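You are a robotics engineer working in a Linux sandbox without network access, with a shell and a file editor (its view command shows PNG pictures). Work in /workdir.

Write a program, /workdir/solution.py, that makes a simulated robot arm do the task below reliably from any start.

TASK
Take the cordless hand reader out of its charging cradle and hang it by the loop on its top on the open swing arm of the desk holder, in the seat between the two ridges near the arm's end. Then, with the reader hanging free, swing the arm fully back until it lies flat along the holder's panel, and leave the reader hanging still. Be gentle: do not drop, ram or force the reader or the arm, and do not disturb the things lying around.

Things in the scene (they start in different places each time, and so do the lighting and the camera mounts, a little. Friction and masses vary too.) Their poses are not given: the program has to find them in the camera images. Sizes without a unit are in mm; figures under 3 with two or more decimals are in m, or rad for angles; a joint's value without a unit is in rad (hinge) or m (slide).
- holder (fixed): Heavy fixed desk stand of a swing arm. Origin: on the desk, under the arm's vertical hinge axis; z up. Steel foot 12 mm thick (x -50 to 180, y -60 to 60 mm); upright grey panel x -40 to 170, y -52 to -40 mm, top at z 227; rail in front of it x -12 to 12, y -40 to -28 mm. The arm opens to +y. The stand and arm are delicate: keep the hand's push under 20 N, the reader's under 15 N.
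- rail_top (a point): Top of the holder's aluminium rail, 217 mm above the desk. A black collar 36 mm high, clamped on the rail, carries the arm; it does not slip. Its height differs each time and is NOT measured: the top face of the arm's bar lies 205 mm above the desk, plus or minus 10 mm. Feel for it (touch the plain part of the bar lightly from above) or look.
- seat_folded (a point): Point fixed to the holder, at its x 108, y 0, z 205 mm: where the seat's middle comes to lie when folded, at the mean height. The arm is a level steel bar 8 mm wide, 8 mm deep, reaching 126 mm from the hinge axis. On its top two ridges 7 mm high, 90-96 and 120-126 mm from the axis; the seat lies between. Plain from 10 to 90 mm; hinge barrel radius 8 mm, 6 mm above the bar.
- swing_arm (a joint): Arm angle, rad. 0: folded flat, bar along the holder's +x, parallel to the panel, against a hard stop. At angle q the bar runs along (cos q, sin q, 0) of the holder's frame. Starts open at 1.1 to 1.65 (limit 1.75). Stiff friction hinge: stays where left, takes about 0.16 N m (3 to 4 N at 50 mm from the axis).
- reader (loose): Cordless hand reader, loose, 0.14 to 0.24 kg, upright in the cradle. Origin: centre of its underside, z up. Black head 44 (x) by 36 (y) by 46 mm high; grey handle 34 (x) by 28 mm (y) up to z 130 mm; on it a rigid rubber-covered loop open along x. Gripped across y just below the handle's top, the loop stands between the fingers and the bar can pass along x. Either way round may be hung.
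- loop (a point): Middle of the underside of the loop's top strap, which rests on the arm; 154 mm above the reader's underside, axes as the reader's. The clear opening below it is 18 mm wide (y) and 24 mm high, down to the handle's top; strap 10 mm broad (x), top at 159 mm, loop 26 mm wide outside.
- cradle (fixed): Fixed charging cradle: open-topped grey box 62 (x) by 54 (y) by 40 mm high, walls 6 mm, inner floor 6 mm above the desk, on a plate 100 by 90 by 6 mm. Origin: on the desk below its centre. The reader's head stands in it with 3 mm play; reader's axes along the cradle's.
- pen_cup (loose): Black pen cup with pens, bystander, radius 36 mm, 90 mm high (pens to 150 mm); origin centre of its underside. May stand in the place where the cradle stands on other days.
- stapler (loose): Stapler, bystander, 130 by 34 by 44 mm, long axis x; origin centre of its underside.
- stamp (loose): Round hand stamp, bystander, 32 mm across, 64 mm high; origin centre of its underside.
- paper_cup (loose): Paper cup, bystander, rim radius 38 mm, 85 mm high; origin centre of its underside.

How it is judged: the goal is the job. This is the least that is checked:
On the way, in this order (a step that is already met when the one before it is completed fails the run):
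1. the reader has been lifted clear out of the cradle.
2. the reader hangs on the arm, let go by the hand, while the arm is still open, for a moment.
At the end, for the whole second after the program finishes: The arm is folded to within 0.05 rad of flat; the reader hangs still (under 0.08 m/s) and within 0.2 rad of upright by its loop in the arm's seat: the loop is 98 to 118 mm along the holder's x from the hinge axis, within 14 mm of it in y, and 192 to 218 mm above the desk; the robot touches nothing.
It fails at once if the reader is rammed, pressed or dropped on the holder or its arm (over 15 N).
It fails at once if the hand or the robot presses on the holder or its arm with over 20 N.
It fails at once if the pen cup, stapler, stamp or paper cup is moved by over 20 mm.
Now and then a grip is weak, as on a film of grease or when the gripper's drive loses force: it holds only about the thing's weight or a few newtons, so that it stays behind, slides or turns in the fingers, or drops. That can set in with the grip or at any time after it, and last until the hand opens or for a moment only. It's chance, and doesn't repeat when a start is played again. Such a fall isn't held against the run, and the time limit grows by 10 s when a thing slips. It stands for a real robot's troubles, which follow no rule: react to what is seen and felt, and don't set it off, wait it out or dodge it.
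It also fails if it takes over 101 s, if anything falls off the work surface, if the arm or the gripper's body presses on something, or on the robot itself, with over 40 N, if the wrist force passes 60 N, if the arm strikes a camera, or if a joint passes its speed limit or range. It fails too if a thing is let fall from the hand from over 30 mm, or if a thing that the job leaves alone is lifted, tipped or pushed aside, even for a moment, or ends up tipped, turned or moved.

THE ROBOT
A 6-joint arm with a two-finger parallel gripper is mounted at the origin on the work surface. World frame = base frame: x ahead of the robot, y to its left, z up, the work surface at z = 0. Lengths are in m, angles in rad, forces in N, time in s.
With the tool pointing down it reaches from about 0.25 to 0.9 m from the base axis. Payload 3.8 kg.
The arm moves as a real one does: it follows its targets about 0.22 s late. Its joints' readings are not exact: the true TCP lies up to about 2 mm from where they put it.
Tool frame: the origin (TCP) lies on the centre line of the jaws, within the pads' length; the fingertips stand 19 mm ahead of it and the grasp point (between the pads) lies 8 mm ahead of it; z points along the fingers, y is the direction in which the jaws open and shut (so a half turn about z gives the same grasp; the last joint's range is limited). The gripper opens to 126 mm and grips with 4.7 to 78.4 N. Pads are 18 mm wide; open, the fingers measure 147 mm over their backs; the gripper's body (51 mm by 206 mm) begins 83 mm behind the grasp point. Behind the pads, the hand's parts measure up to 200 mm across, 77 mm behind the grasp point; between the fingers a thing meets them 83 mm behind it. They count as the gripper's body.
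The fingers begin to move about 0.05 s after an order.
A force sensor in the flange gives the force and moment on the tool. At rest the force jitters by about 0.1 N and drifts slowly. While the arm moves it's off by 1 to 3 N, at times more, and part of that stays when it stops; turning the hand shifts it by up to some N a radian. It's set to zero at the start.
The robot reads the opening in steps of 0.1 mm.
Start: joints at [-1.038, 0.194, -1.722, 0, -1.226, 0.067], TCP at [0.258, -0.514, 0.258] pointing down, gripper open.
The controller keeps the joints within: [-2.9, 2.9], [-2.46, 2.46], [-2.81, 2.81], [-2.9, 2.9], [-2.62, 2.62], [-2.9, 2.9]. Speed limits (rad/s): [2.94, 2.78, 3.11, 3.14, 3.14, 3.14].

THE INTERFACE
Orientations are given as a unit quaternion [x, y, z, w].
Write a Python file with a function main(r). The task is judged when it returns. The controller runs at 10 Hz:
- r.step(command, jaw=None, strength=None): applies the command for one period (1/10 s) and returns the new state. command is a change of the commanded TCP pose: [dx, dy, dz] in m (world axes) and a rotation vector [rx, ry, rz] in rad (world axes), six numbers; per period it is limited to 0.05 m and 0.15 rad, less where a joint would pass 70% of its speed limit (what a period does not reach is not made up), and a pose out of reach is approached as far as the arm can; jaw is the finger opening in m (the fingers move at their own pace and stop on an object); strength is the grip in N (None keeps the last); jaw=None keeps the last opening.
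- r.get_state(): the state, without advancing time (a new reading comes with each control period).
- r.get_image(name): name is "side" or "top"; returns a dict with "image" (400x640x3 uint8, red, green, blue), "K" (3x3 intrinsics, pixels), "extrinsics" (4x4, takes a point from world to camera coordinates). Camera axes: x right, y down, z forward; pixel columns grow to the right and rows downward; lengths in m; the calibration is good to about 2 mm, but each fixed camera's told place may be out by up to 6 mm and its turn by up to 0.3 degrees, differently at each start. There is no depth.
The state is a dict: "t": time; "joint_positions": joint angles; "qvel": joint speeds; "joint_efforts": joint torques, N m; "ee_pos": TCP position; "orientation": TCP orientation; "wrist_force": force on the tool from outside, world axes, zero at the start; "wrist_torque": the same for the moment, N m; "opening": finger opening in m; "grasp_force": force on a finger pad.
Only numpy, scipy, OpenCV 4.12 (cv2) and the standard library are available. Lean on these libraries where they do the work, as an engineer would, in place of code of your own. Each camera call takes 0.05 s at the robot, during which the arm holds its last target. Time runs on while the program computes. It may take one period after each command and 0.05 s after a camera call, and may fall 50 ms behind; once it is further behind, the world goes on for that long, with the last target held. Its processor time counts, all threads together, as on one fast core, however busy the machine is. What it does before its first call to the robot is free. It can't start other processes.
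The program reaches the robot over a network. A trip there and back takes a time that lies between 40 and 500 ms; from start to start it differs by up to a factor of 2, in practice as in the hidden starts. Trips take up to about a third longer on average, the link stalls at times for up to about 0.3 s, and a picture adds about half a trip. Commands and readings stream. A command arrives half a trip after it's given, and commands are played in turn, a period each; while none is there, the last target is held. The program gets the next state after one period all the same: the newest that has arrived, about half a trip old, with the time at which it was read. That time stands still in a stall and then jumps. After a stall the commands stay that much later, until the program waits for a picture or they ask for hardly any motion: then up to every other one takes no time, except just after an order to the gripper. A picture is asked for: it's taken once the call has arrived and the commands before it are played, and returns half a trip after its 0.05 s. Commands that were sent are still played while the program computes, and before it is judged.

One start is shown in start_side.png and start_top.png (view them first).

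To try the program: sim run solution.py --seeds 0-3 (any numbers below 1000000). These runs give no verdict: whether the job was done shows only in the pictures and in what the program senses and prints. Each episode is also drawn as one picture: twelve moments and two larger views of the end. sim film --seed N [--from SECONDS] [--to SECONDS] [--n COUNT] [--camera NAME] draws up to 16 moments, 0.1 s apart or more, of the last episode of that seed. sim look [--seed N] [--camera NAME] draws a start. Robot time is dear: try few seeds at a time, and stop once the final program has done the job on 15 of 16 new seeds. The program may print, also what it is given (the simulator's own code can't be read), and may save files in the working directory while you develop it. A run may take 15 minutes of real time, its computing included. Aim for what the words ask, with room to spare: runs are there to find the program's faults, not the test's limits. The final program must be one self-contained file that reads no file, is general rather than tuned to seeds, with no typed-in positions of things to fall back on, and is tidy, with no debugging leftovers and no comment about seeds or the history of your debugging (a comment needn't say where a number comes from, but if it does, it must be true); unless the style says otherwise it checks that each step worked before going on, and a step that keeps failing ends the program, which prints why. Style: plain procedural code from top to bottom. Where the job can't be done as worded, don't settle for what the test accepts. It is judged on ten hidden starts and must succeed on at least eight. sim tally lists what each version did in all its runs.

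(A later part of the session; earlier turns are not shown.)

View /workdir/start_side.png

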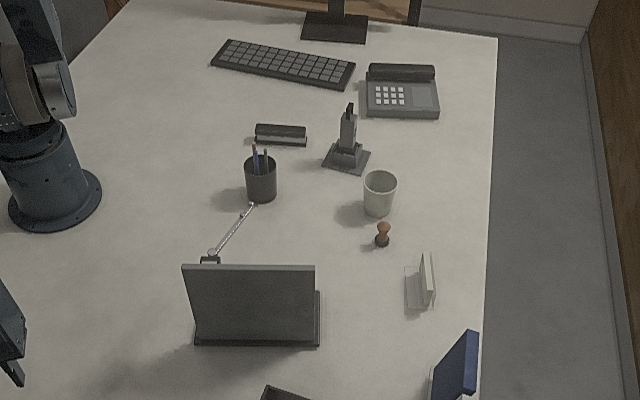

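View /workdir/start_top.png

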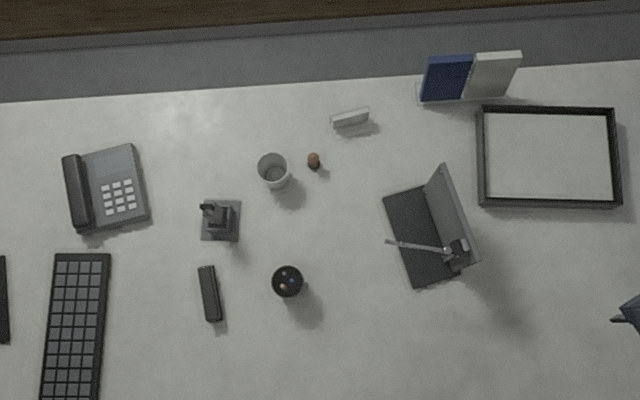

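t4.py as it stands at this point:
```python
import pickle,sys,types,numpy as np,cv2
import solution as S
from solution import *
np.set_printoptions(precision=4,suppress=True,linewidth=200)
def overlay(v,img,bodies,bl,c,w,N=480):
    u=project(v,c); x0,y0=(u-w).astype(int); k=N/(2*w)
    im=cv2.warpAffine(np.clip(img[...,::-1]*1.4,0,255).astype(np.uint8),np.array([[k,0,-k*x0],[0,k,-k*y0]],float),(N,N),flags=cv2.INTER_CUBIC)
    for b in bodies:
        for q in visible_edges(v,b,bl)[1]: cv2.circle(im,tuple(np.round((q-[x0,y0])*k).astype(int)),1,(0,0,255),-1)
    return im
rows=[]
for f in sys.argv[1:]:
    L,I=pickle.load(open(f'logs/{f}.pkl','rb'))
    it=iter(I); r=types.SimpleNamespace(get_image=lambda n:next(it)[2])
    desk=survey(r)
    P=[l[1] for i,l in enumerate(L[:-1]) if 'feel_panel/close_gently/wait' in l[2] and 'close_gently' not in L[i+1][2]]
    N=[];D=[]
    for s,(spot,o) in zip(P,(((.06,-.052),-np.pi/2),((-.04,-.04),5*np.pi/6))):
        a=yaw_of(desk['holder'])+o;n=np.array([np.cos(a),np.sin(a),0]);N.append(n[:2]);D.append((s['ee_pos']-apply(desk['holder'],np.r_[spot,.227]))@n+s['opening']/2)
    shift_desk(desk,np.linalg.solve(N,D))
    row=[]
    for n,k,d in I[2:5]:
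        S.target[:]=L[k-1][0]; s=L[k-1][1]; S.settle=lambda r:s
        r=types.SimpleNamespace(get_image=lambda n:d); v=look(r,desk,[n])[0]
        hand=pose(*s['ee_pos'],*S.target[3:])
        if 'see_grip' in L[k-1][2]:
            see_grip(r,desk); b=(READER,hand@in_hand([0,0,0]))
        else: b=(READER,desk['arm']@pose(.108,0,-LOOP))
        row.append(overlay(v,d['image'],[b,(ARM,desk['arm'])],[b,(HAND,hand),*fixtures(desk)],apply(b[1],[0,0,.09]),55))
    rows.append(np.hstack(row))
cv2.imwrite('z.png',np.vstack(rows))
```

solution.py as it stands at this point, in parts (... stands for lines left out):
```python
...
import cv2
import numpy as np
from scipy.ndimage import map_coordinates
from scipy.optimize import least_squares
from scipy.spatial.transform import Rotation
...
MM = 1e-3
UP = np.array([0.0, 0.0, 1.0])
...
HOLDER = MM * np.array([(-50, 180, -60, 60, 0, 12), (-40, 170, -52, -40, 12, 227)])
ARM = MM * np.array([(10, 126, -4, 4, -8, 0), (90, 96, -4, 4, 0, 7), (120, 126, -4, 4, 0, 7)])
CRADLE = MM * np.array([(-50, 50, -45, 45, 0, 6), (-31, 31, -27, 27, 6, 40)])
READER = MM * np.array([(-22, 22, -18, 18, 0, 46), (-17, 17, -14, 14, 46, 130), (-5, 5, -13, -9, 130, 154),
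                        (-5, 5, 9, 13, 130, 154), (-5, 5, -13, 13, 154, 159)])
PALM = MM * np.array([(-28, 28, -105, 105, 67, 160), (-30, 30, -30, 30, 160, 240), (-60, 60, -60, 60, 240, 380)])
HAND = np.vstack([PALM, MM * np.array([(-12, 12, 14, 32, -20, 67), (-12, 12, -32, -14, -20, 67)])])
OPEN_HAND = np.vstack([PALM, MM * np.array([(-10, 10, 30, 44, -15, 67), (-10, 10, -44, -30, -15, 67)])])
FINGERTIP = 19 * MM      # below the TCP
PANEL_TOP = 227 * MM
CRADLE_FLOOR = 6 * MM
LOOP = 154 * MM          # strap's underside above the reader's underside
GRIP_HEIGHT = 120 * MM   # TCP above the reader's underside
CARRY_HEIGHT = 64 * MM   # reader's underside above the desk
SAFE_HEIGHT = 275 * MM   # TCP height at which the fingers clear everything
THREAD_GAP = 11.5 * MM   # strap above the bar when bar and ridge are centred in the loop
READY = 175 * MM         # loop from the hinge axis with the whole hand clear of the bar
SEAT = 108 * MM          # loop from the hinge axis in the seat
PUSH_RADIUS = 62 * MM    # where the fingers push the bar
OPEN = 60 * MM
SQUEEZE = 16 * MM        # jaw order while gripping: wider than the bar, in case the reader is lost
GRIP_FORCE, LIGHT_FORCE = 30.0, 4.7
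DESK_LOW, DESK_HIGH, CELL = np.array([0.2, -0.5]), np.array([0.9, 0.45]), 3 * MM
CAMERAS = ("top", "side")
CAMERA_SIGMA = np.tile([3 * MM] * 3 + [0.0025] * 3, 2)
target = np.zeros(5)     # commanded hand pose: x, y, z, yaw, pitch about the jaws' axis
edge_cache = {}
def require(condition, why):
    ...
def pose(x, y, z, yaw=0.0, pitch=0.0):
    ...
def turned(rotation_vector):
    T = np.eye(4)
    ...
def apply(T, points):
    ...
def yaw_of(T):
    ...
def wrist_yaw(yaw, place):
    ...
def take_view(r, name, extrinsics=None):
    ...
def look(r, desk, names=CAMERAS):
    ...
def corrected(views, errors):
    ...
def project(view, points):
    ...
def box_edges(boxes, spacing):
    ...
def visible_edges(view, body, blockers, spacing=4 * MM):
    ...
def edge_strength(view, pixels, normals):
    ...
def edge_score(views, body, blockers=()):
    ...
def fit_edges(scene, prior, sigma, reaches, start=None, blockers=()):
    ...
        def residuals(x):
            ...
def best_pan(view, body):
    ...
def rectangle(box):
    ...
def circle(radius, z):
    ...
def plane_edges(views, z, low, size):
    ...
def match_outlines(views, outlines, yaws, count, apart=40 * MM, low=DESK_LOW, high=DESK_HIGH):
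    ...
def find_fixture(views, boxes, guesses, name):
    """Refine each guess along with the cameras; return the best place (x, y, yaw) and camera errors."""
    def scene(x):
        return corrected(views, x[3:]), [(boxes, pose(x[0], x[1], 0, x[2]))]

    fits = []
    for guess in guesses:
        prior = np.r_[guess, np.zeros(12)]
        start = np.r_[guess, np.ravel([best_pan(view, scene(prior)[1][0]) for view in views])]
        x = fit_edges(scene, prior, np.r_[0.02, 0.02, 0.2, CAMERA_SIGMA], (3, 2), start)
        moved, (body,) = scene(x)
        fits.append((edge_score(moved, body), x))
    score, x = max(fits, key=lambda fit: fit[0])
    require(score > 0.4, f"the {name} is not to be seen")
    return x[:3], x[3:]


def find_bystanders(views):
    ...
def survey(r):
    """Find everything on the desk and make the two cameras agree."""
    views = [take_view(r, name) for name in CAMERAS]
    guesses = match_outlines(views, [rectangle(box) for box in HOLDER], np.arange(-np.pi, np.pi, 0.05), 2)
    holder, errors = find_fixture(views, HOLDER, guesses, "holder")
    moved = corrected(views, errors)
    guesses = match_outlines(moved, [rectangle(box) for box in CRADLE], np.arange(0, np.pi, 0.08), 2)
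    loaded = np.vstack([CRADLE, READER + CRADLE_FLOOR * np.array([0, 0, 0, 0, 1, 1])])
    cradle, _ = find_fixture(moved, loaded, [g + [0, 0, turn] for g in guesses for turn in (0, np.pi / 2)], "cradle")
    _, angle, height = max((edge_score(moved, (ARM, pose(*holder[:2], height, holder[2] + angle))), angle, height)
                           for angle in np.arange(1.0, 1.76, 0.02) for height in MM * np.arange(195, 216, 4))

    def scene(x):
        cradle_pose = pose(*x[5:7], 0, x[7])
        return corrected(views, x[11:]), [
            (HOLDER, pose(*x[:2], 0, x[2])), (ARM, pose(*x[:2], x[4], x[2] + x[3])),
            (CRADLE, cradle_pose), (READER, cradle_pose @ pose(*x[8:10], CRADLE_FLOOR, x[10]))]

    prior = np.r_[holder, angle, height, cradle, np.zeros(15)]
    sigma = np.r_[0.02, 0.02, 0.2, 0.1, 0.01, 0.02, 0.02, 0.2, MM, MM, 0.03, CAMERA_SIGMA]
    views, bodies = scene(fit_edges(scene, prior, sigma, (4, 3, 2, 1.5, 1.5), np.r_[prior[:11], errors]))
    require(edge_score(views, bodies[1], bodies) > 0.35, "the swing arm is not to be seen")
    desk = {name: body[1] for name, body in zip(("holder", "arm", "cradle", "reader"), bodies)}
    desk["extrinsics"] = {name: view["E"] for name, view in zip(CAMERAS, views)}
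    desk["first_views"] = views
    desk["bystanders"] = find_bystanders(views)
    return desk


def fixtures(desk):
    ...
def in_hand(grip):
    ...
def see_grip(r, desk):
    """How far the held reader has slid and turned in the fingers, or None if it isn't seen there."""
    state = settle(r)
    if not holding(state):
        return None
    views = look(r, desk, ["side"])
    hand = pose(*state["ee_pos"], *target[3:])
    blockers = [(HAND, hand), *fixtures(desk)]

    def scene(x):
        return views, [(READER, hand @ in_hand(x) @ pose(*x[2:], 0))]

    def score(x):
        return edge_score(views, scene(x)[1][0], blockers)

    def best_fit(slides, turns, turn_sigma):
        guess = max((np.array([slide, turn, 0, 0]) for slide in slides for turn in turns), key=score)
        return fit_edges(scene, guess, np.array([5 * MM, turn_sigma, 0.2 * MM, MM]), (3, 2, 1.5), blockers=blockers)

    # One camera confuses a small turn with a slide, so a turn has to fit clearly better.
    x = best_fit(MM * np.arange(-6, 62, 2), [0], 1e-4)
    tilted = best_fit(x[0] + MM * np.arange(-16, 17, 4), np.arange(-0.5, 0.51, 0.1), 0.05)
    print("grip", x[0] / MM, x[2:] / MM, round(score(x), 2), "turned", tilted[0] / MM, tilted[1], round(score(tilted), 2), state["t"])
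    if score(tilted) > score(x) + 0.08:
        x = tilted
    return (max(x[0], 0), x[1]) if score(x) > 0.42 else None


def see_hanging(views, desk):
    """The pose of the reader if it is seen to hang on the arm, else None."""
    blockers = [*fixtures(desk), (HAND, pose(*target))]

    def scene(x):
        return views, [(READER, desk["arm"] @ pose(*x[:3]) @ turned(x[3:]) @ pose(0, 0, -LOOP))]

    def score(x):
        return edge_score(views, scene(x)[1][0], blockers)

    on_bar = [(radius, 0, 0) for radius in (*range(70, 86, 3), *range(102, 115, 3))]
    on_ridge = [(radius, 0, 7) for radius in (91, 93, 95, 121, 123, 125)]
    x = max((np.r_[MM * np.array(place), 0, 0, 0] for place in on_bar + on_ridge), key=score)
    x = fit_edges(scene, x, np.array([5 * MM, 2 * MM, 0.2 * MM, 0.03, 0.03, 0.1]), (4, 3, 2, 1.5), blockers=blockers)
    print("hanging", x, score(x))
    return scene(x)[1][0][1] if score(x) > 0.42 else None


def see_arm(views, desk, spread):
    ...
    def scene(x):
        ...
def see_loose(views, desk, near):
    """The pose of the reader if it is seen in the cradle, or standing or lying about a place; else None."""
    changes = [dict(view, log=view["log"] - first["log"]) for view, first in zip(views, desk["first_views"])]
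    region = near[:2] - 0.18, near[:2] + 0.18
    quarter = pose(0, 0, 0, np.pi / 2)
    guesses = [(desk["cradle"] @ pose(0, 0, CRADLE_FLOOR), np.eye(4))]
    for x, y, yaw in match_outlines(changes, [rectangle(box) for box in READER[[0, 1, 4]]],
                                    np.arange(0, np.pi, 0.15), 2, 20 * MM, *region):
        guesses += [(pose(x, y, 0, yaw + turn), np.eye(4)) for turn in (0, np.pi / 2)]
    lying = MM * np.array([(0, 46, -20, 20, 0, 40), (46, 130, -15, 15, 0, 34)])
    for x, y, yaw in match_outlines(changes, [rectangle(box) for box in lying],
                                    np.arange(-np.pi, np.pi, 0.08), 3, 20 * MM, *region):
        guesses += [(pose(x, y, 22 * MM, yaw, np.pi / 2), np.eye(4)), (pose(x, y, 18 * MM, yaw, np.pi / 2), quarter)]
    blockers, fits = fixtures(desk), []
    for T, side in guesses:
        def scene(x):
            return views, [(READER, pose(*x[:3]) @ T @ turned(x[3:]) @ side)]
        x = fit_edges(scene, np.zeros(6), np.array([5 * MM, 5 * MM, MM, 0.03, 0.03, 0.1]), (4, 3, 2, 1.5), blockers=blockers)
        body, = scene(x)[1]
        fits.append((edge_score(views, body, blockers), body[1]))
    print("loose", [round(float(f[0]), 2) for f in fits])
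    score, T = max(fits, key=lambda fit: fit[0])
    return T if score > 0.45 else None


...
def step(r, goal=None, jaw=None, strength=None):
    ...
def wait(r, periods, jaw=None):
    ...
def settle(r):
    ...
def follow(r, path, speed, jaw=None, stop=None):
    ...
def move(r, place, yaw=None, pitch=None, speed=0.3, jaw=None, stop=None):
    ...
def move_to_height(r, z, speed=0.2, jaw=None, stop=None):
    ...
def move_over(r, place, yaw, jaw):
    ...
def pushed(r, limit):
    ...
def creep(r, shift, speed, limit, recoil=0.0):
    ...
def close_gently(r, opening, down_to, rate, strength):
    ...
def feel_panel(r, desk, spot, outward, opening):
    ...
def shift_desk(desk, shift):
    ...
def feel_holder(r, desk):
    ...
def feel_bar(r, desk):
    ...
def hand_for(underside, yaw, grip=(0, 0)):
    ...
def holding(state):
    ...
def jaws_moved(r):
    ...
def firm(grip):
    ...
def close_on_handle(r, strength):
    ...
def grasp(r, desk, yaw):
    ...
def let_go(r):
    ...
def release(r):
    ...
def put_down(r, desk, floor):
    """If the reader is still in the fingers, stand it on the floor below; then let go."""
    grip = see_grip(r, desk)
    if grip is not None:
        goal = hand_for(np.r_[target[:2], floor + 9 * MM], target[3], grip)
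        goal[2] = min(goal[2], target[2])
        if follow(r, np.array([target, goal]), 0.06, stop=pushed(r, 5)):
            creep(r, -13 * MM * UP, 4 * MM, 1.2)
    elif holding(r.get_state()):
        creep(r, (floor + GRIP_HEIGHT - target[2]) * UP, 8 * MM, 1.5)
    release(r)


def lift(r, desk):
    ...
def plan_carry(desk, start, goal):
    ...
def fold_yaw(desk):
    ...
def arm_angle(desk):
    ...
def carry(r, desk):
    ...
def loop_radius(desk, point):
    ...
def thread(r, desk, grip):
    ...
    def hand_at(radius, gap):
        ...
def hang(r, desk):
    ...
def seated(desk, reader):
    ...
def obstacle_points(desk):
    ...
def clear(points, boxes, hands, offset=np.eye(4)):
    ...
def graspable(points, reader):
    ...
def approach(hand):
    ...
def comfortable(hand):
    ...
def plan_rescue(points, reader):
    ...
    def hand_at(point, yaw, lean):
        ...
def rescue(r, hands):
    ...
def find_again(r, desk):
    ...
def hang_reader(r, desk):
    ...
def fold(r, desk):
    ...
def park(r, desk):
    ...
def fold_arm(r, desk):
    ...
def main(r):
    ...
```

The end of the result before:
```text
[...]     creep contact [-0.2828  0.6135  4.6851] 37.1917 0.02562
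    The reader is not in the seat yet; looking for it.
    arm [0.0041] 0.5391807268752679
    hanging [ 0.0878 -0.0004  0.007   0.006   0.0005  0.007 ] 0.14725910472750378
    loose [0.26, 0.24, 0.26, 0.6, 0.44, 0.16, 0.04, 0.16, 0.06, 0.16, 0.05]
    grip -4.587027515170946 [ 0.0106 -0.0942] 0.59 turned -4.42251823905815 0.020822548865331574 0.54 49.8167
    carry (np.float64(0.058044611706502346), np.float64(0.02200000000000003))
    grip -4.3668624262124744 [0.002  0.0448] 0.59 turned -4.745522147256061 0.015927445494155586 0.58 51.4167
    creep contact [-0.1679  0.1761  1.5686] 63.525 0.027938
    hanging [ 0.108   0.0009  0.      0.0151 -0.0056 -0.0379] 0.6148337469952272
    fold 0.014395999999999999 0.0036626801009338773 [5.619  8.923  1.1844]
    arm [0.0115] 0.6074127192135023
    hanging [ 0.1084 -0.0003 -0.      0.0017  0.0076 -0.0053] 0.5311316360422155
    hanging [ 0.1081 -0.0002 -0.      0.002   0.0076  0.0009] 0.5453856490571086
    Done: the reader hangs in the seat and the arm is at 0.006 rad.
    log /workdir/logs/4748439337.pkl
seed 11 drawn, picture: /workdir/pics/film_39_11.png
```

```bash
cd /workdir; cat > t4.py <<'E'
import pickle,sys,types,numpy as np,cv2
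import solution as S
from solution import *
np.set_printoptions(precision=2,suppress=True,linewidth=200)
def overlay(v,img,bodies,bl,c,w,N=480):
    u=project(v,c); x0,y0=(u-w).astype(int); k=N/(2*w)
    im=cv2.warpAffine(np.clip(img[...,::-1]*1.2,0,255).astype(np.uint8),np.array([[k,0,-k*x0],[0,k,-k*y0]],float),(N,N),flags=cv2.INTER_CUBIC)
    for b in bodies:
        for q in visible_edges(v,b,bl)[1]: cv2.circle(im,tuple(np.round((q-[x0,y0])*k).astype(int)),1,(0,0,255),-1)
    return im
def load(f):
    L,I=pickle.load(open(f,'rb'))
    it=iter(I); r=types.SimpleNamespace(get_image=lambda n:next(it)[2])
    desk=survey(r)
    P=[l[1] for i,l in enumerate(L[:-1]) if 'feel_panel/close_gently/wait' in l[2] and 'close_gently' not in L[i+1][2]]
    N=[];D=[]
    for s,(spot,o) in zip(P,(((.06,-.052),-np.pi/2),((-.04,-.04),5*np.pi/6))):
        a=yaw_of(desk['holder'])+o;n=np.array([np.cos(a),np.sin(a),0]);N.append(n[:2]);D.append((s['ee_pos']-apply(desk['holder'],np.r_[spot,.227]))@n+s['opening']/2)
    shift_desk(desk,np.linalg.solve(N,D)); return L,I,desk
if __name__=='__main__':
  rows=[]
  for f in sys.argv[1:]:
    L,I,desk=load(f'logs/{f}.pkl'); row=[]
    for n,k,d in I[2:4]:
        S.target[:]=L[k-1][0]; s=L[k-1][1]
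        v=look(types.SimpleNamespace(get_image=lambda n:d),desk,[n])[0]
        hand=pose(*s['ee_pos'],*S.target[3:]); b=(READER,hand@in_hand([0,0])); bl=[b,(HAND,hand),*fixtures(desk)]
        row+=[overlay(v,d['image'],B,bl,apply(b[1],[0,0,.09]),55) for B in([],[b])]
        print(np.array([edge_score([v],(READER,hand@in_hand([z*MM,0])),bl[1:]) for z in range(-6,60,3)]))
    rows.append(np.hstack(row))
  cv2.imwrite('z.png',np.vstack(rows))
E
python3 t4.py 4768893256 4748439337
```

View /workdir/z.png

```text
[0.58 0.61 0.58 0.53 0.48 0.47 0.47 0.45 0.45 0.48 0.46 0.46 0.45 0.44 0.45 0.46 0.44 0.42 0.4  0.37 0.33 0.33]
[0.38 0.4  0.41 0.37 0.3  0.29 0.26 0.23 0.21 0.19 0.19 0.19 0.19 0.18 0.19 0.23 0.23 0.24 0.23 0.19 0.18 0.16]
[0.6  0.62 0.59 0.56 0.55 0.53 0.52 0.5  0.49 0.5  0.49 0.5  0.5  0.5  0.5  0.51 0.53 0.53 0.47 0.43 0.4  0.4 ]
[0.32 0.33 0.33 0.34 0.35 0.36 0.36 0.37 0.4  0.43 0.48 0.48 0.42 0.4  0.37 0.34 0.33 0.33 0.33 0.32 0.31 0.3 ]
```

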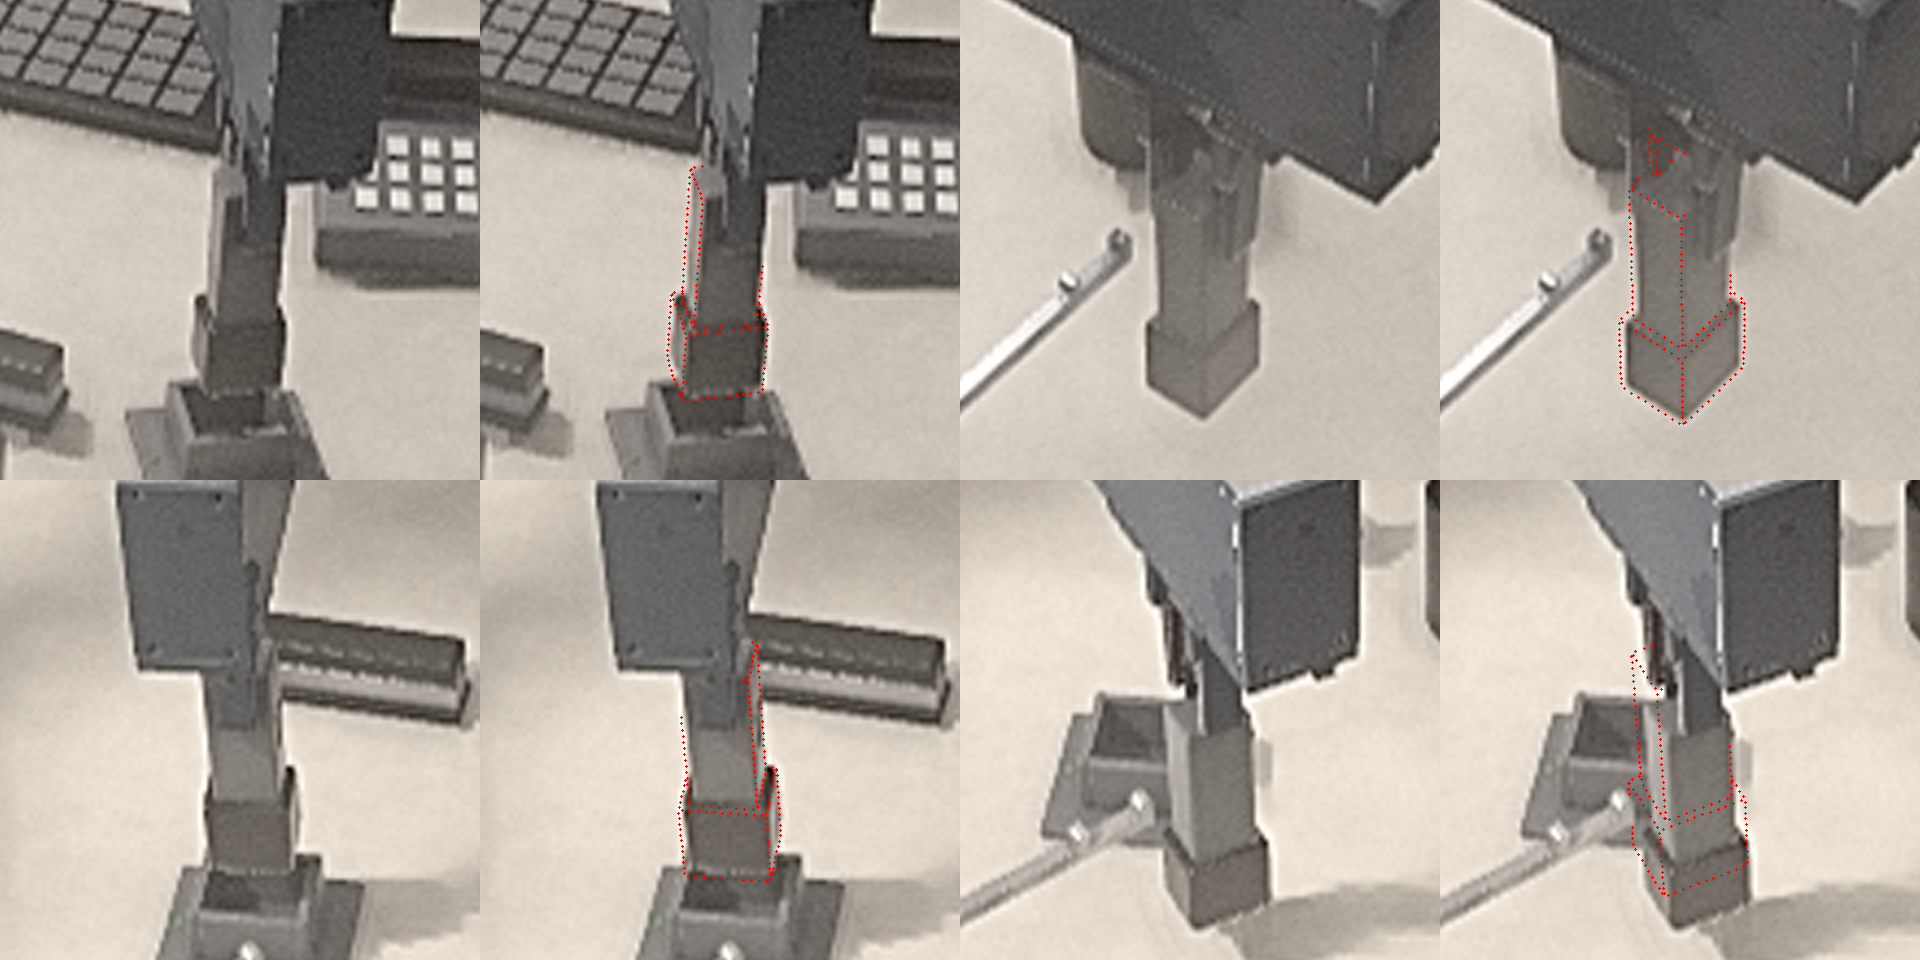

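```bash
cd /workdir; python3 - <<'E'
import re
s=open('solution.py').read()
def rep(a,b):
    global s
    assert a in s,a
    s=s.replace(a,b)
s=re.sub(r'\n *print\("(grip|hanging|arm|loose|creep contact|bar|carry|fold|picked|seat|shift)".*','',s)
rep("if score(tilted) > score(x) + 0.08:","if abs(tilted[1]) > 0.1 and score(tilted) > score(x) + 0.08:")
rep("(max(x[0], 0), x[1]) if score(x) > 0.42","(max(x[0], 0), x[1]) if score(x) > 0.25")
rep("if score(x) > 0.42","if score(x) > 0.35")
rep("if score > 0.45","if score > 0.4")
rep("require(score > 0.4,","require(score > 0.33,")
rep("bodies) > 0.35,","bodies) > 0.25,")
rep("(floor + GRIP_HEIGHT - target[2]) * UP, 8 * MM, 1.5)","(floor + GRIP_HEIGHT - 3 * MM - target[2]) * UP, 7 * MM, 1.2)")
open('solution.py','w').write(s)
E
cat solution.py; awk 'length>125' solution.py | wc -l
```

```text
"""Hang the hand reader on the holder's swing arm, then fold the arm flat.

Poses come from fitting the things' edges to both cameras. Light touches on the holder then
take out the error that the cameras share. The reader is carried low, around the bystanders,
and its place in the fingers is checked by eye, so that a slip is noticed and made good.
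"""
import cv2
import numpy as np
from scipy.ndimage import map_coordinates
from scipy.optimize import least_squares
from scipy.spatial.transform import Rotation

cv2.setNumThreads(1)
MM = 1e-3
UP = np.array([0.0, 0.0, 1.0])

# Shapes: boxes (x0, x1, y0, y1, z0, z1) in the thing's own frame.
# The arm's origin is on the hinge axis, level with the bar's top; the hand's is the TCP, z up.
HOLDER = MM * np.array([(-50, 180, -60, 60, 0, 12), (-40, 170, -52, -40, 12, 227)])
ARM = MM * np.array([(10, 126, -4, 4, -8, 0), (90, 96, -4, 4, 0, 7), (120, 126, -4, 4, 0, 7)])
CRADLE = MM * np.array([(-50, 50, -45, 45, 0, 6), (-31, 31, -27, 27, 6, 40)])
READER = MM * np.array([(-22, 22, -18, 18, 0, 46), (-17, 17, -14, 14, 46, 130), (-5, 5, -13, -9, 130, 154),
                        (-5, 5, 9, 13, 130, 154), (-5, 5, -13, 13, 154, 159)])
PALM = MM * np.array([(-28, 28, -105, 105, 67, 160), (-30, 30, -30, 30, 160, 240), (-60, 60, -60, 60, 240, 380)])
HAND = np.vstack([PALM, MM * np.array([(-12, 12, 14, 32, -20, 67), (-12, 12, -32, -14, -20, 67)])])
OPEN_HAND = np.vstack([PALM, MM * np.array([(-10, 10, 30, 44, -15, 67), (-10, 10, -44, -30, -15, 67)])])

FINGERTIP = 19 * MM      # below the TCP
PANEL_TOP = 227 * MM
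CRADLE_FLOOR = 6 * MM
LOOP = 154 * MM          # strap's underside above the reader's underside
GRIP_HEIGHT = 120 * MM   # TCP above the reader's underside
CARRY_HEIGHT = 64 * MM   # reader's underside above the desk
SAFE_HEIGHT = 275 * MM   # TCP height at which the fingers clear everything
THREAD_GAP = 11.5 * MM   # strap above the bar when bar and ridge are centred in the loop
READY = 175 * MM         # loop from the hinge axis with the whole hand clear of the bar
SEAT = 108 * MM          # loop from the hinge axis in the seat
PUSH_RADIUS = 62 * MM    # where the fingers push the bar
OPEN = 60 * MM
SQUEEZE = 16 * MM        # jaw order while gripping: wider than the bar, in case the reader is lost
GRIP_FORCE, LIGHT_FORCE = 30.0, 4.7

DESK_LOW, DESK_HIGH, CELL = np.array([0.2, -0.5]), np.array([0.9, 0.45]), 3 * MM
CAMERAS = ("top", "side")
CAMERA_SIGMA = np.tile([3 * MM] * 3 + [0.0025] * 3, 2)

target = np.zeros(5)     # commanded hand pose: x, y, z, yaw, pitch about the jaws' axis
edge_cache = {}


def require(condition, why):
    if not condition:
        raise RuntimeError(why)


# ---------------------------------------------------------------- geometry

def pose(x, y, z, yaw=0.0, pitch=0.0):
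    cy, sy, cp, sp = np.cos(yaw), np.sin(yaw), np.cos(pitch), np.sin(pitch)
    return np.array([[cy * cp, -sy, cy * sp, x], [sy * cp, cy, sy * sp, y], [-sp, 0, cp, z], [0, 0, 0, 1]])


def turned(rotation_vector):
    T = np.eye(4)
    T[:3, :3] = Rotation.from_rotvec(rotation_vector).as_matrix()
    return T


def apply(T, points):
    return np.asarray(points) @ T[:3, :3].T + T[:3, 3]


def yaw_of(T):
    return np.arctan2(-T[0, 1], T[1, 1])


def wrist_yaw(yaw, place):
    """Of the yaws half a turn apart, the one that keeps the last joint nearest its middle."""
    return yaw - np.pi * np.round((yaw - np.arctan2(place[1], place[0])) / np.pi)


# ---------------------------------------------------------------- vision

def take_view(r, name, extrinsics=None):
    shot = r.get_image(name)
    grey = cv2.GaussianBlur(shot["image"].astype(np.float32).mean(axis=2), (0, 0), 0.6)
    level = 32 * (cv2.GaussianBlur(grey, (0, 0), 4) + 20)
    return {"K": np.array(shot["K"]), "E": np.array(shot["extrinsics"]) if extrinsics is None else extrinsics,
            "log": np.log(grey + 20), "gx": cv2.Scharr(grey, -1, 1, 0) / level, "gy": cv2.Scharr(grey, -1, 0, 1) / level}


def look(r, desk, names=CAMERAS):
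    return [take_view(r, name, desk["extrinsics"][name]) for name in names]


def corrected(views, errors):
    """The views with each camera shifted and turned by its six errors."""
    return [dict(view, E=pose(*error[:3]) @ turned(error[3:]) @ view["E"])
            for view, error in zip(views, errors.reshape(-1, 6))]


def project(view, points):
    p = apply(view["E"], points) @ view["K"].T
    return p[..., :2] / p[..., 2:]


def box_edges(boxes, spacing):
    """Points along all edges of the boxes, and the edges' directions."""
    key = boxes.tobytes(), spacing
    if key not in edge_cache:
        points, tangents = [], []
        for box in boxes.reshape(-1, 3, 2):
            for axis, (low, high) in enumerate(box):
                n = max(1, round((high - low) / spacing))
                spans = list(box)
                spans[axis] = low + (np.arange(n) + 0.5) * (high - low) / n
                points.append(np.stack(np.meshgrid(*spans), axis=-1).reshape(-1, 3))
                tangents.append(np.tile(np.eye(3)[axis], (4 * n, 1)))
        edge_cache[key] = np.vstack(points), np.vstack(tangents)
    return edge_cache[key]


def visible_edges(view, body, blockers, spacing=4 * MM):
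    """The edge points of a body (boxes, pose) that are in sight: their places on it, pixels and edge normals."""
    points, tangents = box_edges(body[0], spacing)
    world = apply(body[1], points)
    pixels = project(view, world)
    seen = np.all((pixels > 6) & (pixels < np.array(view["log"].shape[::-1]) - 7), axis=1)
    eye = np.linalg.inv(view["E"])[:3, 3]
    for boxes, T in [body, *(other for other in blockers if other is not body)]:
        inverse = np.linalg.inv(T)
        start = apply(inverse, world).T
        ray = apply(inverse, eye)[:, None] - start + 1e-12
        a, b = (boxes[:, 0::2, None] + 0.1 * MM - start) / ray, (boxes[:, 1::2, None] - 0.1 * MM - start) / ray
        seen &= np.all(np.minimum(a, b).max(axis=1).clip(0) > np.maximum(a, b).min(axis=1), axis=0)
    along = project(view, apply(body[1], points[seen] + MM * tangents[seen])) - pixels[seen]
    return points[seen], pixels[seen], along[:, ::-1] * [1, -1] / np.linalg.norm(along, axis=1, keepdims=True)


def edge_strength(view, pixels, normals):
    """How clearly, from 0 to 1, the picture has an edge with the row's normal at each row of pixels."""
    gx, gy = (map_coordinates(view[g], pixels.T[::-1], order=1).T for g in ("gx", "gy"))
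    nx, ny = normals[:, :1], normals[:, 1:]
    g = (np.abs(gx * nx + gy * ny) - 0.5 * np.abs(gx * ny - gy * nx)).clip(0)
    return g / (g + 0.04)


def edge_score(views, body, blockers=()):
    edges = [(view, *visible_edges(view, body, blockers)[1:]) for view in views]
    strength = np.vstack([edge_strength(view, pixels[:, None], normals) for view, pixels, normals in edges])
    return strength.sum() / (len(strength) + 5)


def fit_edges(scene, prior, sigma, reaches, start=None, blockers=()):
    """Fit x so that the bodies of scene(x) = (views, bodies) lie on the pictures' edges.

    Each round matches the model's edges to picture edges within the next reach, in pixels.
    """
    x = np.array(prior if start is None else start, float)
    for reach in reaches:
        offsets = np.arange(-reach - 0.25, reach + 0.3, 0.25)
        views, bodies = scene(x)
        matches = []
        for i, view in enumerate(views):
            for j, body in enumerate(bodies):
                points, pixels, normals = visible_edges(view, body, [*bodies, *blockers])
                g = edge_strength(view, pixels[:, None] + offsets[:, None] * normals[:, None], normals)
                peaks = g[:, 1:-1] * (g[:, 1:-1] >= np.maximum(g[:, :-2], g[:, 2:]))
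                peaks = peaks * np.exp(-0.5 * (offsets[1:-1] / reach) ** 2)
                found = np.sum(pixels * normals, axis=1) + offsets[1:-1][peaks.argmax(axis=1)]
                matches.append((i, j, points, normals, found, peaks.max(axis=1)))

        def residuals(x):
            views, bodies = scene(x)
            misfit = np.concatenate([weight * (np.sum(project(views[i], apply(bodies[j][1], points)) * normals, axis=1) - found)
                                     for i, j, points, normals, found, weight in matches])
            return np.r_[misfit / (1 + (misfit / (0.2 * reach)) ** 2) ** 0.35, (x - prior) / sigma]

        x = x + sigma * least_squares(lambda d: residuals(x + sigma * d), 0 * x, method="lm", max_nfev=3 * (len(x) + 1)).x
    return x


def best_pan(view, body):
    """The camera errors of the small turn that lays the body's edges best on the picture."""
    steps = np.arange(-7, 7.1, 0.5)
    shifts = np.stack(np.meshgrid(steps, steps), axis=-1).reshape(-1, 2)
    _, pixels, normals = visible_edges(view, body, (), 8 * MM)
    right, down = shifts[edge_strength(view, pixels[:, None] + shifts, normals).sum(axis=0).argmax()] / view["K"][0, 0]
    return np.array([0, 0, 0, -down, right, 0])


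def rectangle(box):
    """Outline (height, points, normal angles) of a box's top."""
    points, tangents = box_edges(box[None], 12 * MM)
    top = points[:, 2] == box[5]
    return box[5], points[top, :2], np.arctan2(tangents[top, 0], -tangents[top, 1])


def circle(radius, z):
    angles = np.linspace(0, 2 * np.pi, 32, endpoint=False)
    return z, radius * np.c_[np.cos(angles), np.sin(angles)], angles


def plane_edges(views, z, low, size):
    """The pictures' edges laid on a level grid at height z, as cosine and sine of twice their normal angle."""
    grid = np.array([[CELL, 0, low[0]], [0, CELL, low[1]], [0, 0, z], [0, 0, 1]])
    field = 0
    for view in views:
        flat = cv2.warpPerspective(view["log"], view["K"] @ view["E"][:3] @ grid, tuple(size),
                                   flags=cv2.INTER_LINEAR | cv2.WARP_INVERSE_MAP, borderMode=cv2.BORDER_REPLICATE)
        g = cv2.Scharr(flat, -1, 1, 0, scale=1 / 32) + 1j * cv2.Scharr(flat, -1, 0, 1, scale=1 / 32)
        field = field + g ** 2 / (np.abs(g) ** 2 + 0.03 ** 2)
    return [cv2.GaussianBlur(part.astype(np.float32), (0, 0), 1.0) for part in (field.real, field.imag)]


def match_outlines(views, outlines, yaws, count, apart=40 * MM, low=DESK_LOW, high=DESK_HIGH):
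    """The count best places (x, y, yaw) between low and high for a thing with these level outlines."""
    pad = int(max(np.linalg.norm(points, axis=1).max() for _, points, _ in outlines) / CELL) + 2
    width, height = size = np.round((high - low) / CELL).astype(int)
    fields = [plane_edges(views, z, low - pad * CELL, size + 2 * pad) for z, _, _ in outlines]
    scores = np.zeros((len(yaws), height, width), np.float32)
    for score, yaw in zip(scores, yaws):
        for (cos_part, sin_part), (_, points, normals) in zip(fields, outlines):
            cells = np.round(points @ pose(0, 0, 0, yaw)[:2, :2].T / CELL).astype(int) + pad
            for normal in np.unique(normals):
                angle = 2 * (normal + yaw)
                facing = cv2.addWeighted(cos_part, np.cos(angle) / len(points), sin_part, np.sin(angle) / len(points), 0)
                for col, row in cells[normals == normal]:
                    score += facing[row:row + height, col:col + width]
    best, found = scores.max(axis=0), []
    for _ in range(count):
        col, row = cv2.minMaxLoc(best)[3]
        found.append(np.r_[low + CELL * np.array([col, row]), yaws[scores[:, row, col].argmax()]])
        cv2.circle(best, (col, row), int(apart / CELL), -1, -1)
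    return found


def find_fixture(views, boxes, guesses, name):
    """Refine each guess along with the cameras; return the best place (x, y, yaw) and camera errors."""
    def scene(x):
        return corrected(views, x[3:]), [(boxes, pose(x[0], x[1], 0, x[2]))]

    fits = []
    for guess in guesses:
        prior = np.r_[guess, np.zeros(12)]
        start = np.r_[guess, np.ravel([best_pan(view, scene(prior)[1][0]) for view in views])]
        x = fit_edges(scene, prior, np.r_[0.02, 0.02, 0.2, CAMERA_SIGMA], (3, 2), start)
        moved, (body,) = scene(x)
        fits.append((edge_score(moved, body), x))
    score, x = max(fits, key=lambda fit: fit[0])
    require(score > 0.33, f"the {name} is not to be seen")
    return x[:3], x[3:]


def find_bystanders(views):
    """Cylinders (x, y, radius, height) that cover the two cups, the stamp and the stapler."""
    cups = match_outlines(views, [circle(37 * MM, 87 * MM)], [0], 2, 60 * MM)
    stamp, = match_outlines(views, [circle(16 * MM, 8 * MM), circle(13 * MM, 55 * MM)], [0], 1)
    levels = [rectangle(MM * np.array([-65, 65, -17, 17, 0, z])) for z in (9, 35)]
    stapler, = match_outlines(views, levels, np.arange(0, np.pi, 0.1), 1)
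    spine = apply(pose(*stapler[:2], 0, stapler[2]), [(x * MM, 0, 0) for x in (-50, -25, 0, 25, 50)])
    return np.array([(*cup[:2], 40 * MM, 150 * MM) for cup in cups] + [(*stamp[:2], 16 * MM, 64 * MM)]
                    + [(*point[:2], 22 * MM, 44 * MM) for point in spine])


def survey(r):
    """Find everything on the desk and make the two cameras agree."""
    views = [take_view(r, name) for name in CAMERAS]
    guesses = match_outlines(views, [rectangle(box) for box in HOLDER], np.arange(-np.pi, np.pi, 0.05), 2)
    holder, errors = find_fixture(views, HOLDER, guesses, "holder")
    moved = corrected(views, errors)
    guesses = match_outlines(moved, [rectangle(box) for box in CRADLE], np.arange(0, np.pi, 0.08), 2)
    loaded = np.vstack([CRADLE, READER + CRADLE_FLOOR * np.array([0, 0, 0, 0, 1, 1])])
    cradle, _ = find_fixture(moved, loaded, [g + [0, 0, turn] for g in guesses for turn in (0, np.pi / 2)], "cradle")
    _, angle, height = max((edge_score(moved, (ARM, pose(*holder[:2], height, holder[2] + angle))), angle, height)
                           for angle in np.arange(1.0, 1.76, 0.02) for height in MM * np.arange(195, 216, 4))

    def scene(x):
        cradle_pose = pose(*x[5:7], 0, x[7])
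        return corrected(views, x[11:]), [
            (HOLDER, pose(*x[:2], 0, x[2])), (ARM, pose(*x[:2], x[4], x[2] + x[3])),
            (CRADLE, cradle_pose), (READER, cradle_pose @ pose(*x[8:10], CRADLE_FLOOR, x[10]))]

    prior = np.r_[holder, angle, height, cradle, np.zeros(15)]
    sigma = np.r_[0.02, 0.02, 0.2, 0.1, 0.01, 0.02, 0.02, 0.2, MM, MM, 0.03, CAMERA_SIGMA]
    views, bodies = scene(fit_edges(scene, prior, sigma, (4, 3, 2, 1.5, 1.5), np.r_[prior[:11], errors]))
    require(edge_score(views, bodies[1], bodies) > 0.25, "the swing arm is not to be seen")
    desk = {name: body[1] for name, body in zip(("holder", "arm", "cradle", "reader"), bodies)}
    desk["extrinsics"] = {name: view["E"] for name, view in zip(CAMERAS, views)}
    desk["first_views"] = views
    desk["bystanders"] = find_bystanders(views)
    return desk


def fixtures(desk):
    return [(HOLDER, desk["holder"]), (ARM, desk["arm"]), (CRADLE, desk["cradle"])]


def in_hand(grip):
    """The reader's pose in the hand's frame after it has slid down by grip[0] and turned by grip[1]."""
    return pose(0, 0, 0, 0, grip[1]) @ pose(0, 0, -GRIP_HEIGHT - grip[0])
< truncated lines 302-527 >
...grip[1]]


def holding(state):
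    return state["opening"] > 20 * MM


def jaws_moved(r):
    """A stop condition: the opening has changed since now, as when the handle slides out."""
    opening = r.get_state()["opening"]
    return lambda state: abs(state["opening"] - opening) > MM


def firm(grip):
    return grip is not None and grip[0] < 4 * MM and abs(grip[1]) < 0.1


def close_on_handle(r, strength):
    """Close lightly, so that the handle centres itself, then firmly; return the opening."""
    settle(r)
    close_gently(r, 44 * MM, SQUEEZE, 3 * MM, 8.0)
    step(r, jaw=SQUEEZE, strength=strength)
    return wait(r, 3)["opening"]


def grasp(r, desk, yaw):
    """Grip the upright reader from above; return whether the opening is the handle's width."""
    place = apply(desk["reader"], GRIP_HEIGHT * UP)
    move_over(r, place, yaw, OPEN)
    require(move_to_height(r, place[2], 0.15, stop=pushed(r, 10)), "the hand met something beside the reader")
    return 27 * MM < close_on_handle(r, GRIP_FORCE) < 30 * MM


def let_go(r):
    wait(r, 2, max(r.get_state()["opening"], 28 * MM) + 4 * MM)
    wait(r, 3, OPEN)


def release(r):
    let_go(r)
    move_to_height(r, SAFE_HEIGHT, 0.15)


def put_down(r, desk, floor):
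    """If the reader is still in the fingers, stand it on the floor below; then let go."""
    grip = see_grip(r, desk)
    if grip is not None:
        goal = hand_for(np.r_[target[:2], floor + 9 * MM], target[3], grip)
        goal[2] = min(goal[2], target[2])
        if follow(r, np.array([target, goal]), 0.06, stop=pushed(r, 5)):
            creep(r, -13 * MM * UP, 4 * MM, 1.2)
    elif holding(r.get_state()):
        creep(r, (floor + GRIP_HEIGHT - 3 * MM - target[2]) * UP, 7 * MM, 1.2)
    release(r)


def lift(r, desk):
    """Take the standing reader up to carrying height; if it doesn't come along firmly, leave it standing."""
    if grasp(r, desk, wrist_yaw(yaw_of(desk["reader"]), desk["reader"][:3, 3])):
        if move_to_height(r, CARRY_HEIGHT + GRIP_HEIGHT, 0.08, stop=jaws_moved(r)) and firm(see_grip(r, desk)):
            return True
    put_down(r, desk, desk["reader"][2, 3])
    return False


def plan_carry(desk, start, goal):
    """The shortest bowed path between two hand poses that keeps the reader well clear of everything."""
    bar = apply(desk["arm"], [(x * MM, 0, 0) for x in range(0, 121, 20)])
    discs = np.vstack([desk["bystanders"][:, :3], np.c_[bar[:, :2], np.full(len(bar), 4 * MM)]])
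    u = np.linspace(0, 1, 40)[:, None]
    bows = np.arange(-0.15, 0.151, 0.01)
    best = None
    for bow in np.stack(np.meshgrid(bows, bows), axis=-1).reshape(-1, 2):
        path = start + u * (goal - start) + 4 * u * (1 - u) * np.r_[bow, 0, 0, 0]
        gaps = np.linalg.norm(path[:, None, :2] - discs[:, :2], axis=2) - discs[:, 2] - 29 * MM
        cost = np.linalg.norm(np.diff(path[:, :2], axis=0), axis=1).sum() + 10 * np.mean((35 * MM - gaps).clip(0).max(axis=1))
        if best is None or cost < best[0]:
            best = cost, gaps[4:].min(), path
    require(best[1] > 3 * MM, "there is no free way to the holder")
    return best[2]


def fold_yaw(desk):
    """The hand's yaw along the bar, chosen so that the wrist can follow the whole fold."""
    half = arm_angle(desk) / 2
    return wrist_yaw(yaw_of(desk["holder"]) + half, desk["holder"][:3, 3]) + half


def arm_angle(desk):
    return yaw_of(np.linalg.inv(desk["holder"]) @ desk["arm"])


def carry(r, desk):
    """Bring the reader before the bar's tip; if it doesn't arrive firmly held, leave it standing."""
    ready = np.r_[apply(desk["arm"], (READY, 0, 0))[:2], CARRY_HEIGHT]
    grip = (0, 0)
    while grip is not None:
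        path = plan_carry(desk, target.copy(), hand_for(ready, fold_yaw(desk), (grip[0], 0)))
        arrived = follow(r, path, 0.15, stop=jaws_moved(r))
        grip = see_grip(r, desk)
        if arrived:
            break
        if grip is not None:
            move_to_height(r, CARRY_HEIGHT + GRIP_HEIGHT + grip[0], 0.08)
    if firm(grip):
        return True
    put_down(r, desk, 0)
    return False


def loop_radius(desk, point):
    return apply(np.linalg.inv(desk["arm"]), point)[0]


def thread(r, desk, grip):
    """Pass the loop along the bar to above the seat.

    Return None if it got there, else the least change of height that should get it past what it met.
    """
    def hand_at(radius, gap):
        return hand_for(apply(desk["arm"], (radius, 0, gap - LOOP)), fold_yaw(desk), grip)

    radius = loop_radius(desk, target[:3])
    if radius > 134 * MM:
        # The handle goes under the tip with room to spare, and rises before the strap reaches the ridge.
        low = THREAD_GAP - 6 * MM
        path = np.array([target, hand_at(np.clip(radius, 140 * MM, 155 * MM), low), hand_at(140 * MM, low)])
        if not follow(r, path, 0.04, stop=jaws_moved(r)):
            return 0.0
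        if creep(r, (hand_at(135 * MM, THREAD_GAP) - target)[:3], 4.5 * MM, 1.5, 8 * MM):
            return -4 * MM
    else:
        shift = (hand_at(radius, THREAD_GAP) - target)[:3]
        if creep(r, shift, 3.5 * MM, 3.0, 8 * MM):      # the limit allows for taking up the reader's weight
            return -np.sign(shift[2]) * 4 * MM
    if creep(r, (hand_at(SEAT, THREAD_GAP) - target)[:3], 8 * MM, 2.0, 8 * MM):
        return 4 * MM
    return None


def hang(r, desk):
    """Thread the loop, lower it until the bar takes the weight, and let go.

    Return whether that went through; the hand is empty either way.
    """
    grip = 0.0, 0.0
    for _ in range(3):
        if not holding(r.get_state()):
            break
        rise = thread(r, desk, grip)
        if rise is None:
            touch = creep(r, -(THREAD_GAP + 4 * MM) * UP, 4 * MM, 1.2)
            seen = grip if touch else see_grip(r, desk)
            if seen is None or seen[0] > grip[0] + 15 * MM:     # the loop has passed below the bar
                break
            release(r)
            return True
        seen = see_grip(r, desk)
        if seen is None:
            break
        grip = seen if seen[0] > grip[0] + 4 * MM else (grip[0] + rise, seen[1])
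    outward = (READY - loop_radius(desk, target[:3])) * desk["arm"][:3, 0]
    if holding(r.get_state()) and not creep(r, outward, 10 * MM, 2.0, 8 * MM):
        put_down(r, desk, 0)
    else:
        release(r)
    return False


def seated(desk, reader):
    return reader is not None and abs(loop_radius(desk, apply(reader, LOOP * UP)) - SEAT) < 9 * MM


def obstacle_points(desk):
    """Points that fill the fixtures and line the bystanders."""
    points = []
    for boxes, T in fixtures(desk):
        for box in boxes.reshape(-1, 3, 2):
            spans = [np.linspace(low, high, int((high - low) / (14 * MM)) + 2) for low, high in box]
            points.append(apply(T, np.stack(np.meshgrid(*spans), axis=-1).reshape(-1, 3)))
    for x, y, radius, height in desk["bystanders"]:
        ring = circle(radius, 0)[1][::2] + (x, y)
        points += [np.c_[ring, np.full(len(ring), z)] for z in np.linspace(10 * MM, height, 6)]
    return np.vstack(points)


def clear(points, boxes, hands, offset=np.eye(4)):
    """Whether boxes fixed to the hand at offset keep clear of the points on the way through the hand poses."""
    for a, b in zip(hands[:-1], hands[1:]):
        count = int(np.linalg.norm(b[:3] - a[:3]) / 0.02 + np.linalg.norm(b[3:] - a[3:]) / 0.15) + 2
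        for hand in np.linspace(a, b, count):
            local = apply(np.linalg.inv(pose(*hand) @ offset), points).T
            if np.any(np.all((local > boxes[:, 0::2, None] - 5 * MM) & (local < boxes[:, 1::2, None] + 5 * MM), axis=1)):
                return False
    return True


def graspable(points, reader):
    """Whether the reader stands upright with room for the hand to come straight down on it."""
    hand = hand_for(reader[:3, 3], yaw_of(reader))
    return reader[2, 2] > 0.98 and clear(points, OPEN_HAND, [np.r_[hand[:2], SAFE_HEIGHT, hand[3:]], hand])


def approach(hand):
    """Hand poses from the safe height down to a leaning grasp, the last stretch along the fingers."""
    back = np.r_[apply(pose(*hand), 50 * MM * UP), hand[3:]]
    return [np.r_[back[:2], SAFE_HEIGHT, hand[3:]], back, hand]


def comfortable(hand):
    """Whether the wrist takes a leaning pose well: fingers pointing away from the base would straighten it."""
    outward = hand[:2] / np.linalg.norm(hand[:2])
    return abs(hand[4]) < 1.11 and -pose(*hand)[:2, 2] @ outward < 0.46


def plan_rescue(points, reader):
    """Hand poses (grasp, lifted, upright, set down) to stand a lying or hemmed-in reader up in the open."""
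    axis = reader[:3, 2]
    heading = np.arctan2(axis[1], axis[0]) if axis[2] < 0.7 else yaw_of(reader)
    yaw = wrist_yaw(heading, reader[:3, 3])
    tilt = np.arctan2(axis @ pose(0, 0, 0, yaw)[:3, 0], axis[2])
    height = 108 * MM
    handle = apply(reader, height * UP)
    handle[2] = max(handle[2], 19 * MM)

    def hand_at(point, yaw, lean):
        return np.r_[apply(pose(*point, yaw, lean), 8 * MM * UP), yaw, lean]

    spots = [handle[:2] + distance * way for distance in (0.02, 0.06, 0.1, 0.14) for way in circle(1, 0)[1][::4]]
    for lean in (0.8, -0.8, 0.63, -0.63, 0.95, -0.95, 0.47, -0.47, 1.1, -1.1):
        grip = hand_at(handle, yaw, lean)
        if abs(lean - tilt) > 1.11 or not (comfortable(grip) and clear(points, OPEN_HAND, approach(grip))):
            continue
        held = np.linalg.inv(pose(*grip)) @ reader
        lifted = hand_at(np.r_[handle[:2], max(handle[2], height) + 12 * MM], yaw, lean)
        for spot in spots:
            for turn in (0, 0.7, -0.7):
                down = hand_at(np.r_[spot, height], yaw + turn, lean - tilt)
                hands = [grip, lifted, np.r_[down[:2], lifted[2], down[3:]], down]
                if (comfortable(down) and graspable(points, pose(*down) @ held) and clear(points, READER, hands[1:], held)
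                        and clear(points, PALM, hands) and clear(points, OPEN_HAND, approach(down))):
                    return hands
    raise RuntimeError("the fallen reader is out of the hand's reach")


def rescue(r, hands):
    """Carry out a rescue plan. Its outcome is checked by the next look."""
    grip, lifted, upright, down = hands
    above, back, _ = approach(grip)
    move(r, above[:3], *above[3:], jaw=OPEN)
    move(r, back[:3], speed=0.25)
    require(move(r, grip[:3], speed=0.08, stop=pushed(r, 10)), "the hand met something beside the fallen reader")
    if close_on_handle(r, 2 * GRIP_FORCE) > 26 * MM:
        slipped = jaws_moved(r)
        if move(r, lifted[:3], speed=0.15, stop=slipped) and move(r, upright[:3], *upright[3:], speed=0.12, stop=slipped):
            creep(r, down[:3] - upright[:3] - 6 * MM * UP, 4.5 * MM, 1.2)
        elif holding(settle(r)):
            creep(r, (grip[2] - target[2]) * UP, 12 * MM, 1.2)
    let_go(r)
    above, back, _ = approach(target.copy())
    move(r, back[:3], speed=0.15)
    move(r, above[:3])


def find_again(r, desk):
    """Look for the reader after a mishap; return whether it is on the arm."""
    near = target[:3].copy()
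    park(r, desk)
    views = look(r, desk)
    see_arm(views, desk, 0.3)
    hanging = see_hanging(views, desk)
    desk["reader"] = see_loose(views, desk, near) if hanging is None else hanging
    require(desk["reader"] is not None, "the reader is not to be found")
    return hanging is not None


def hang_reader(r, desk):
    """Get the reader into the seat, from wherever it is, and again after each mishap."""
    on_arm = False
    for _ in range(5):
        points = obstacle_points(desk)
        if not on_arm and not graspable(points, desk["reader"]):
            rescue(r, plan_rescue(points, desk["reader"]))
        elif on_arm and not grasp(r, desk, fold_yaw(desk)):
            release(r)
        elif on_arm or (lift(r, desk) and carry(r, desk)):
            if hang(r, desk) and seated(desk, see_hanging(look(r, desk, ["side"]), desk)):
                return
        print("The reader is not in the seat yet; looking for it.")
        on_arm = find_again(r, desk)
        if on_arm and seated(desk, desk["reader"]):
            return
    raise RuntimeError("the reader could not be hung")


def fold(r, desk):
    """Straddle the bar, walk it to just short of flat, and let a light finger press it to its stop."""
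    opening, short = 22 * MM, 0.05
    lead = opening / 2 - 4 * MM
    angle, yaw = arm_angle(desk), fold_yaw(desk)
    spot = apply(desk["arm"], (PUSH_RADIUS, 0, FINGERTIP - 11 * MM))
    move_over(r, spot, yaw, opening)
    require(move_to_height(r, spot[2], 0.08, stop=pushed(r, 6)), "a finger landed on the bar")
    move(r, apply(desk["arm"], (PUSH_RADIUS, -lead, FINGERTIP - 11 * MM)), speed=0.02)
    turns = np.linspace(0, min(short - angle, 0), 40)
    path = np.array([np.r_[apply(desk["arm"] @ pose(0, 0, 0, turn), (PUSH_RADIUS, -lead, FINGERTIP - 11 * MM)), yaw + turn, 0]
                     for turn in turns])
    require(follow(r, path, 0.028, stop=pushed(r, 12)), "the arm is stuck")
    settle(r)
    state = close_gently(r, opening, 6 * MM, 1.0 * MM, LIGHT_FORCE)
    finger = apply(np.linalg.inv(desk["holder"]), state["ee_pos"])[1] + state["opening"] / 2
    desk["arm"] = desk["arm"] @ pose(0, 0, 0, (finger - 4 * MM) / PUSH_RADIUS - angle)
    wait(r, 3, opening + 4 * MM)
    move_to_height(r, SAFE_HEIGHT, 0.1)


def park(r, desk):
    """Take the hand out of the cameras' way, behind the panel."""
    place = apply(desk["holder"], (-100 * MM, -100 * MM, 0))
    bearing = np.arctan2(place[1], place[0])
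    move_over(r, place, np.clip(target[3], bearing - 2.4, bearing + 2.4), None)
    wait(r, 3)


def fold_arm(r, desk):
    """Fold the arm until it is seen flat, then watch the reader come to rest in the seat."""
    for _ in range(3):
        fold(r, desk)
        park(r, desk)
        views = look(r, desk)
        see_arm(views, desk, 0.15)
        if arm_angle(desk) < 0.03:
            break
    require(arm_angle(desk) < 0.03, "the arm does not fold flat")
    reader = see_hanging(views, desk)
    for _ in range(8):
        last, reader = reader, see_hanging(look(r, desk), desk)
        require(seated(desk, last) and seated(desk, reader), "the reader has left the seat")
        if reader[2, 2] > 0.995 and np.linalg.norm(reader[:3, 3] - last[:3, 3]) < 2 * MM:
            return
        wait(r, 2)
    raise RuntimeError("the reader does not hang still and upright")


def main(r):
    state = r.get_state()
    tool = Rotation.from_quat(state["orientation"]).as_matrix()
    target[:] = *state["ee_pos"], np.arctan2(tool[1, 0], tool[0, 0]), 0
    try:
        desk = survey(r)
        feel_holder(r, desk)
        feel_bar(r, desk)
        hang_reader(r, desk)
        fold_arm(r, desk)
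        print(f"Done: the reader hangs in the seat and the arm is at {arm_angle(desk):.3f} rad.")
    except RuntimeError as why:
        print("Stopped:", why)
3
```

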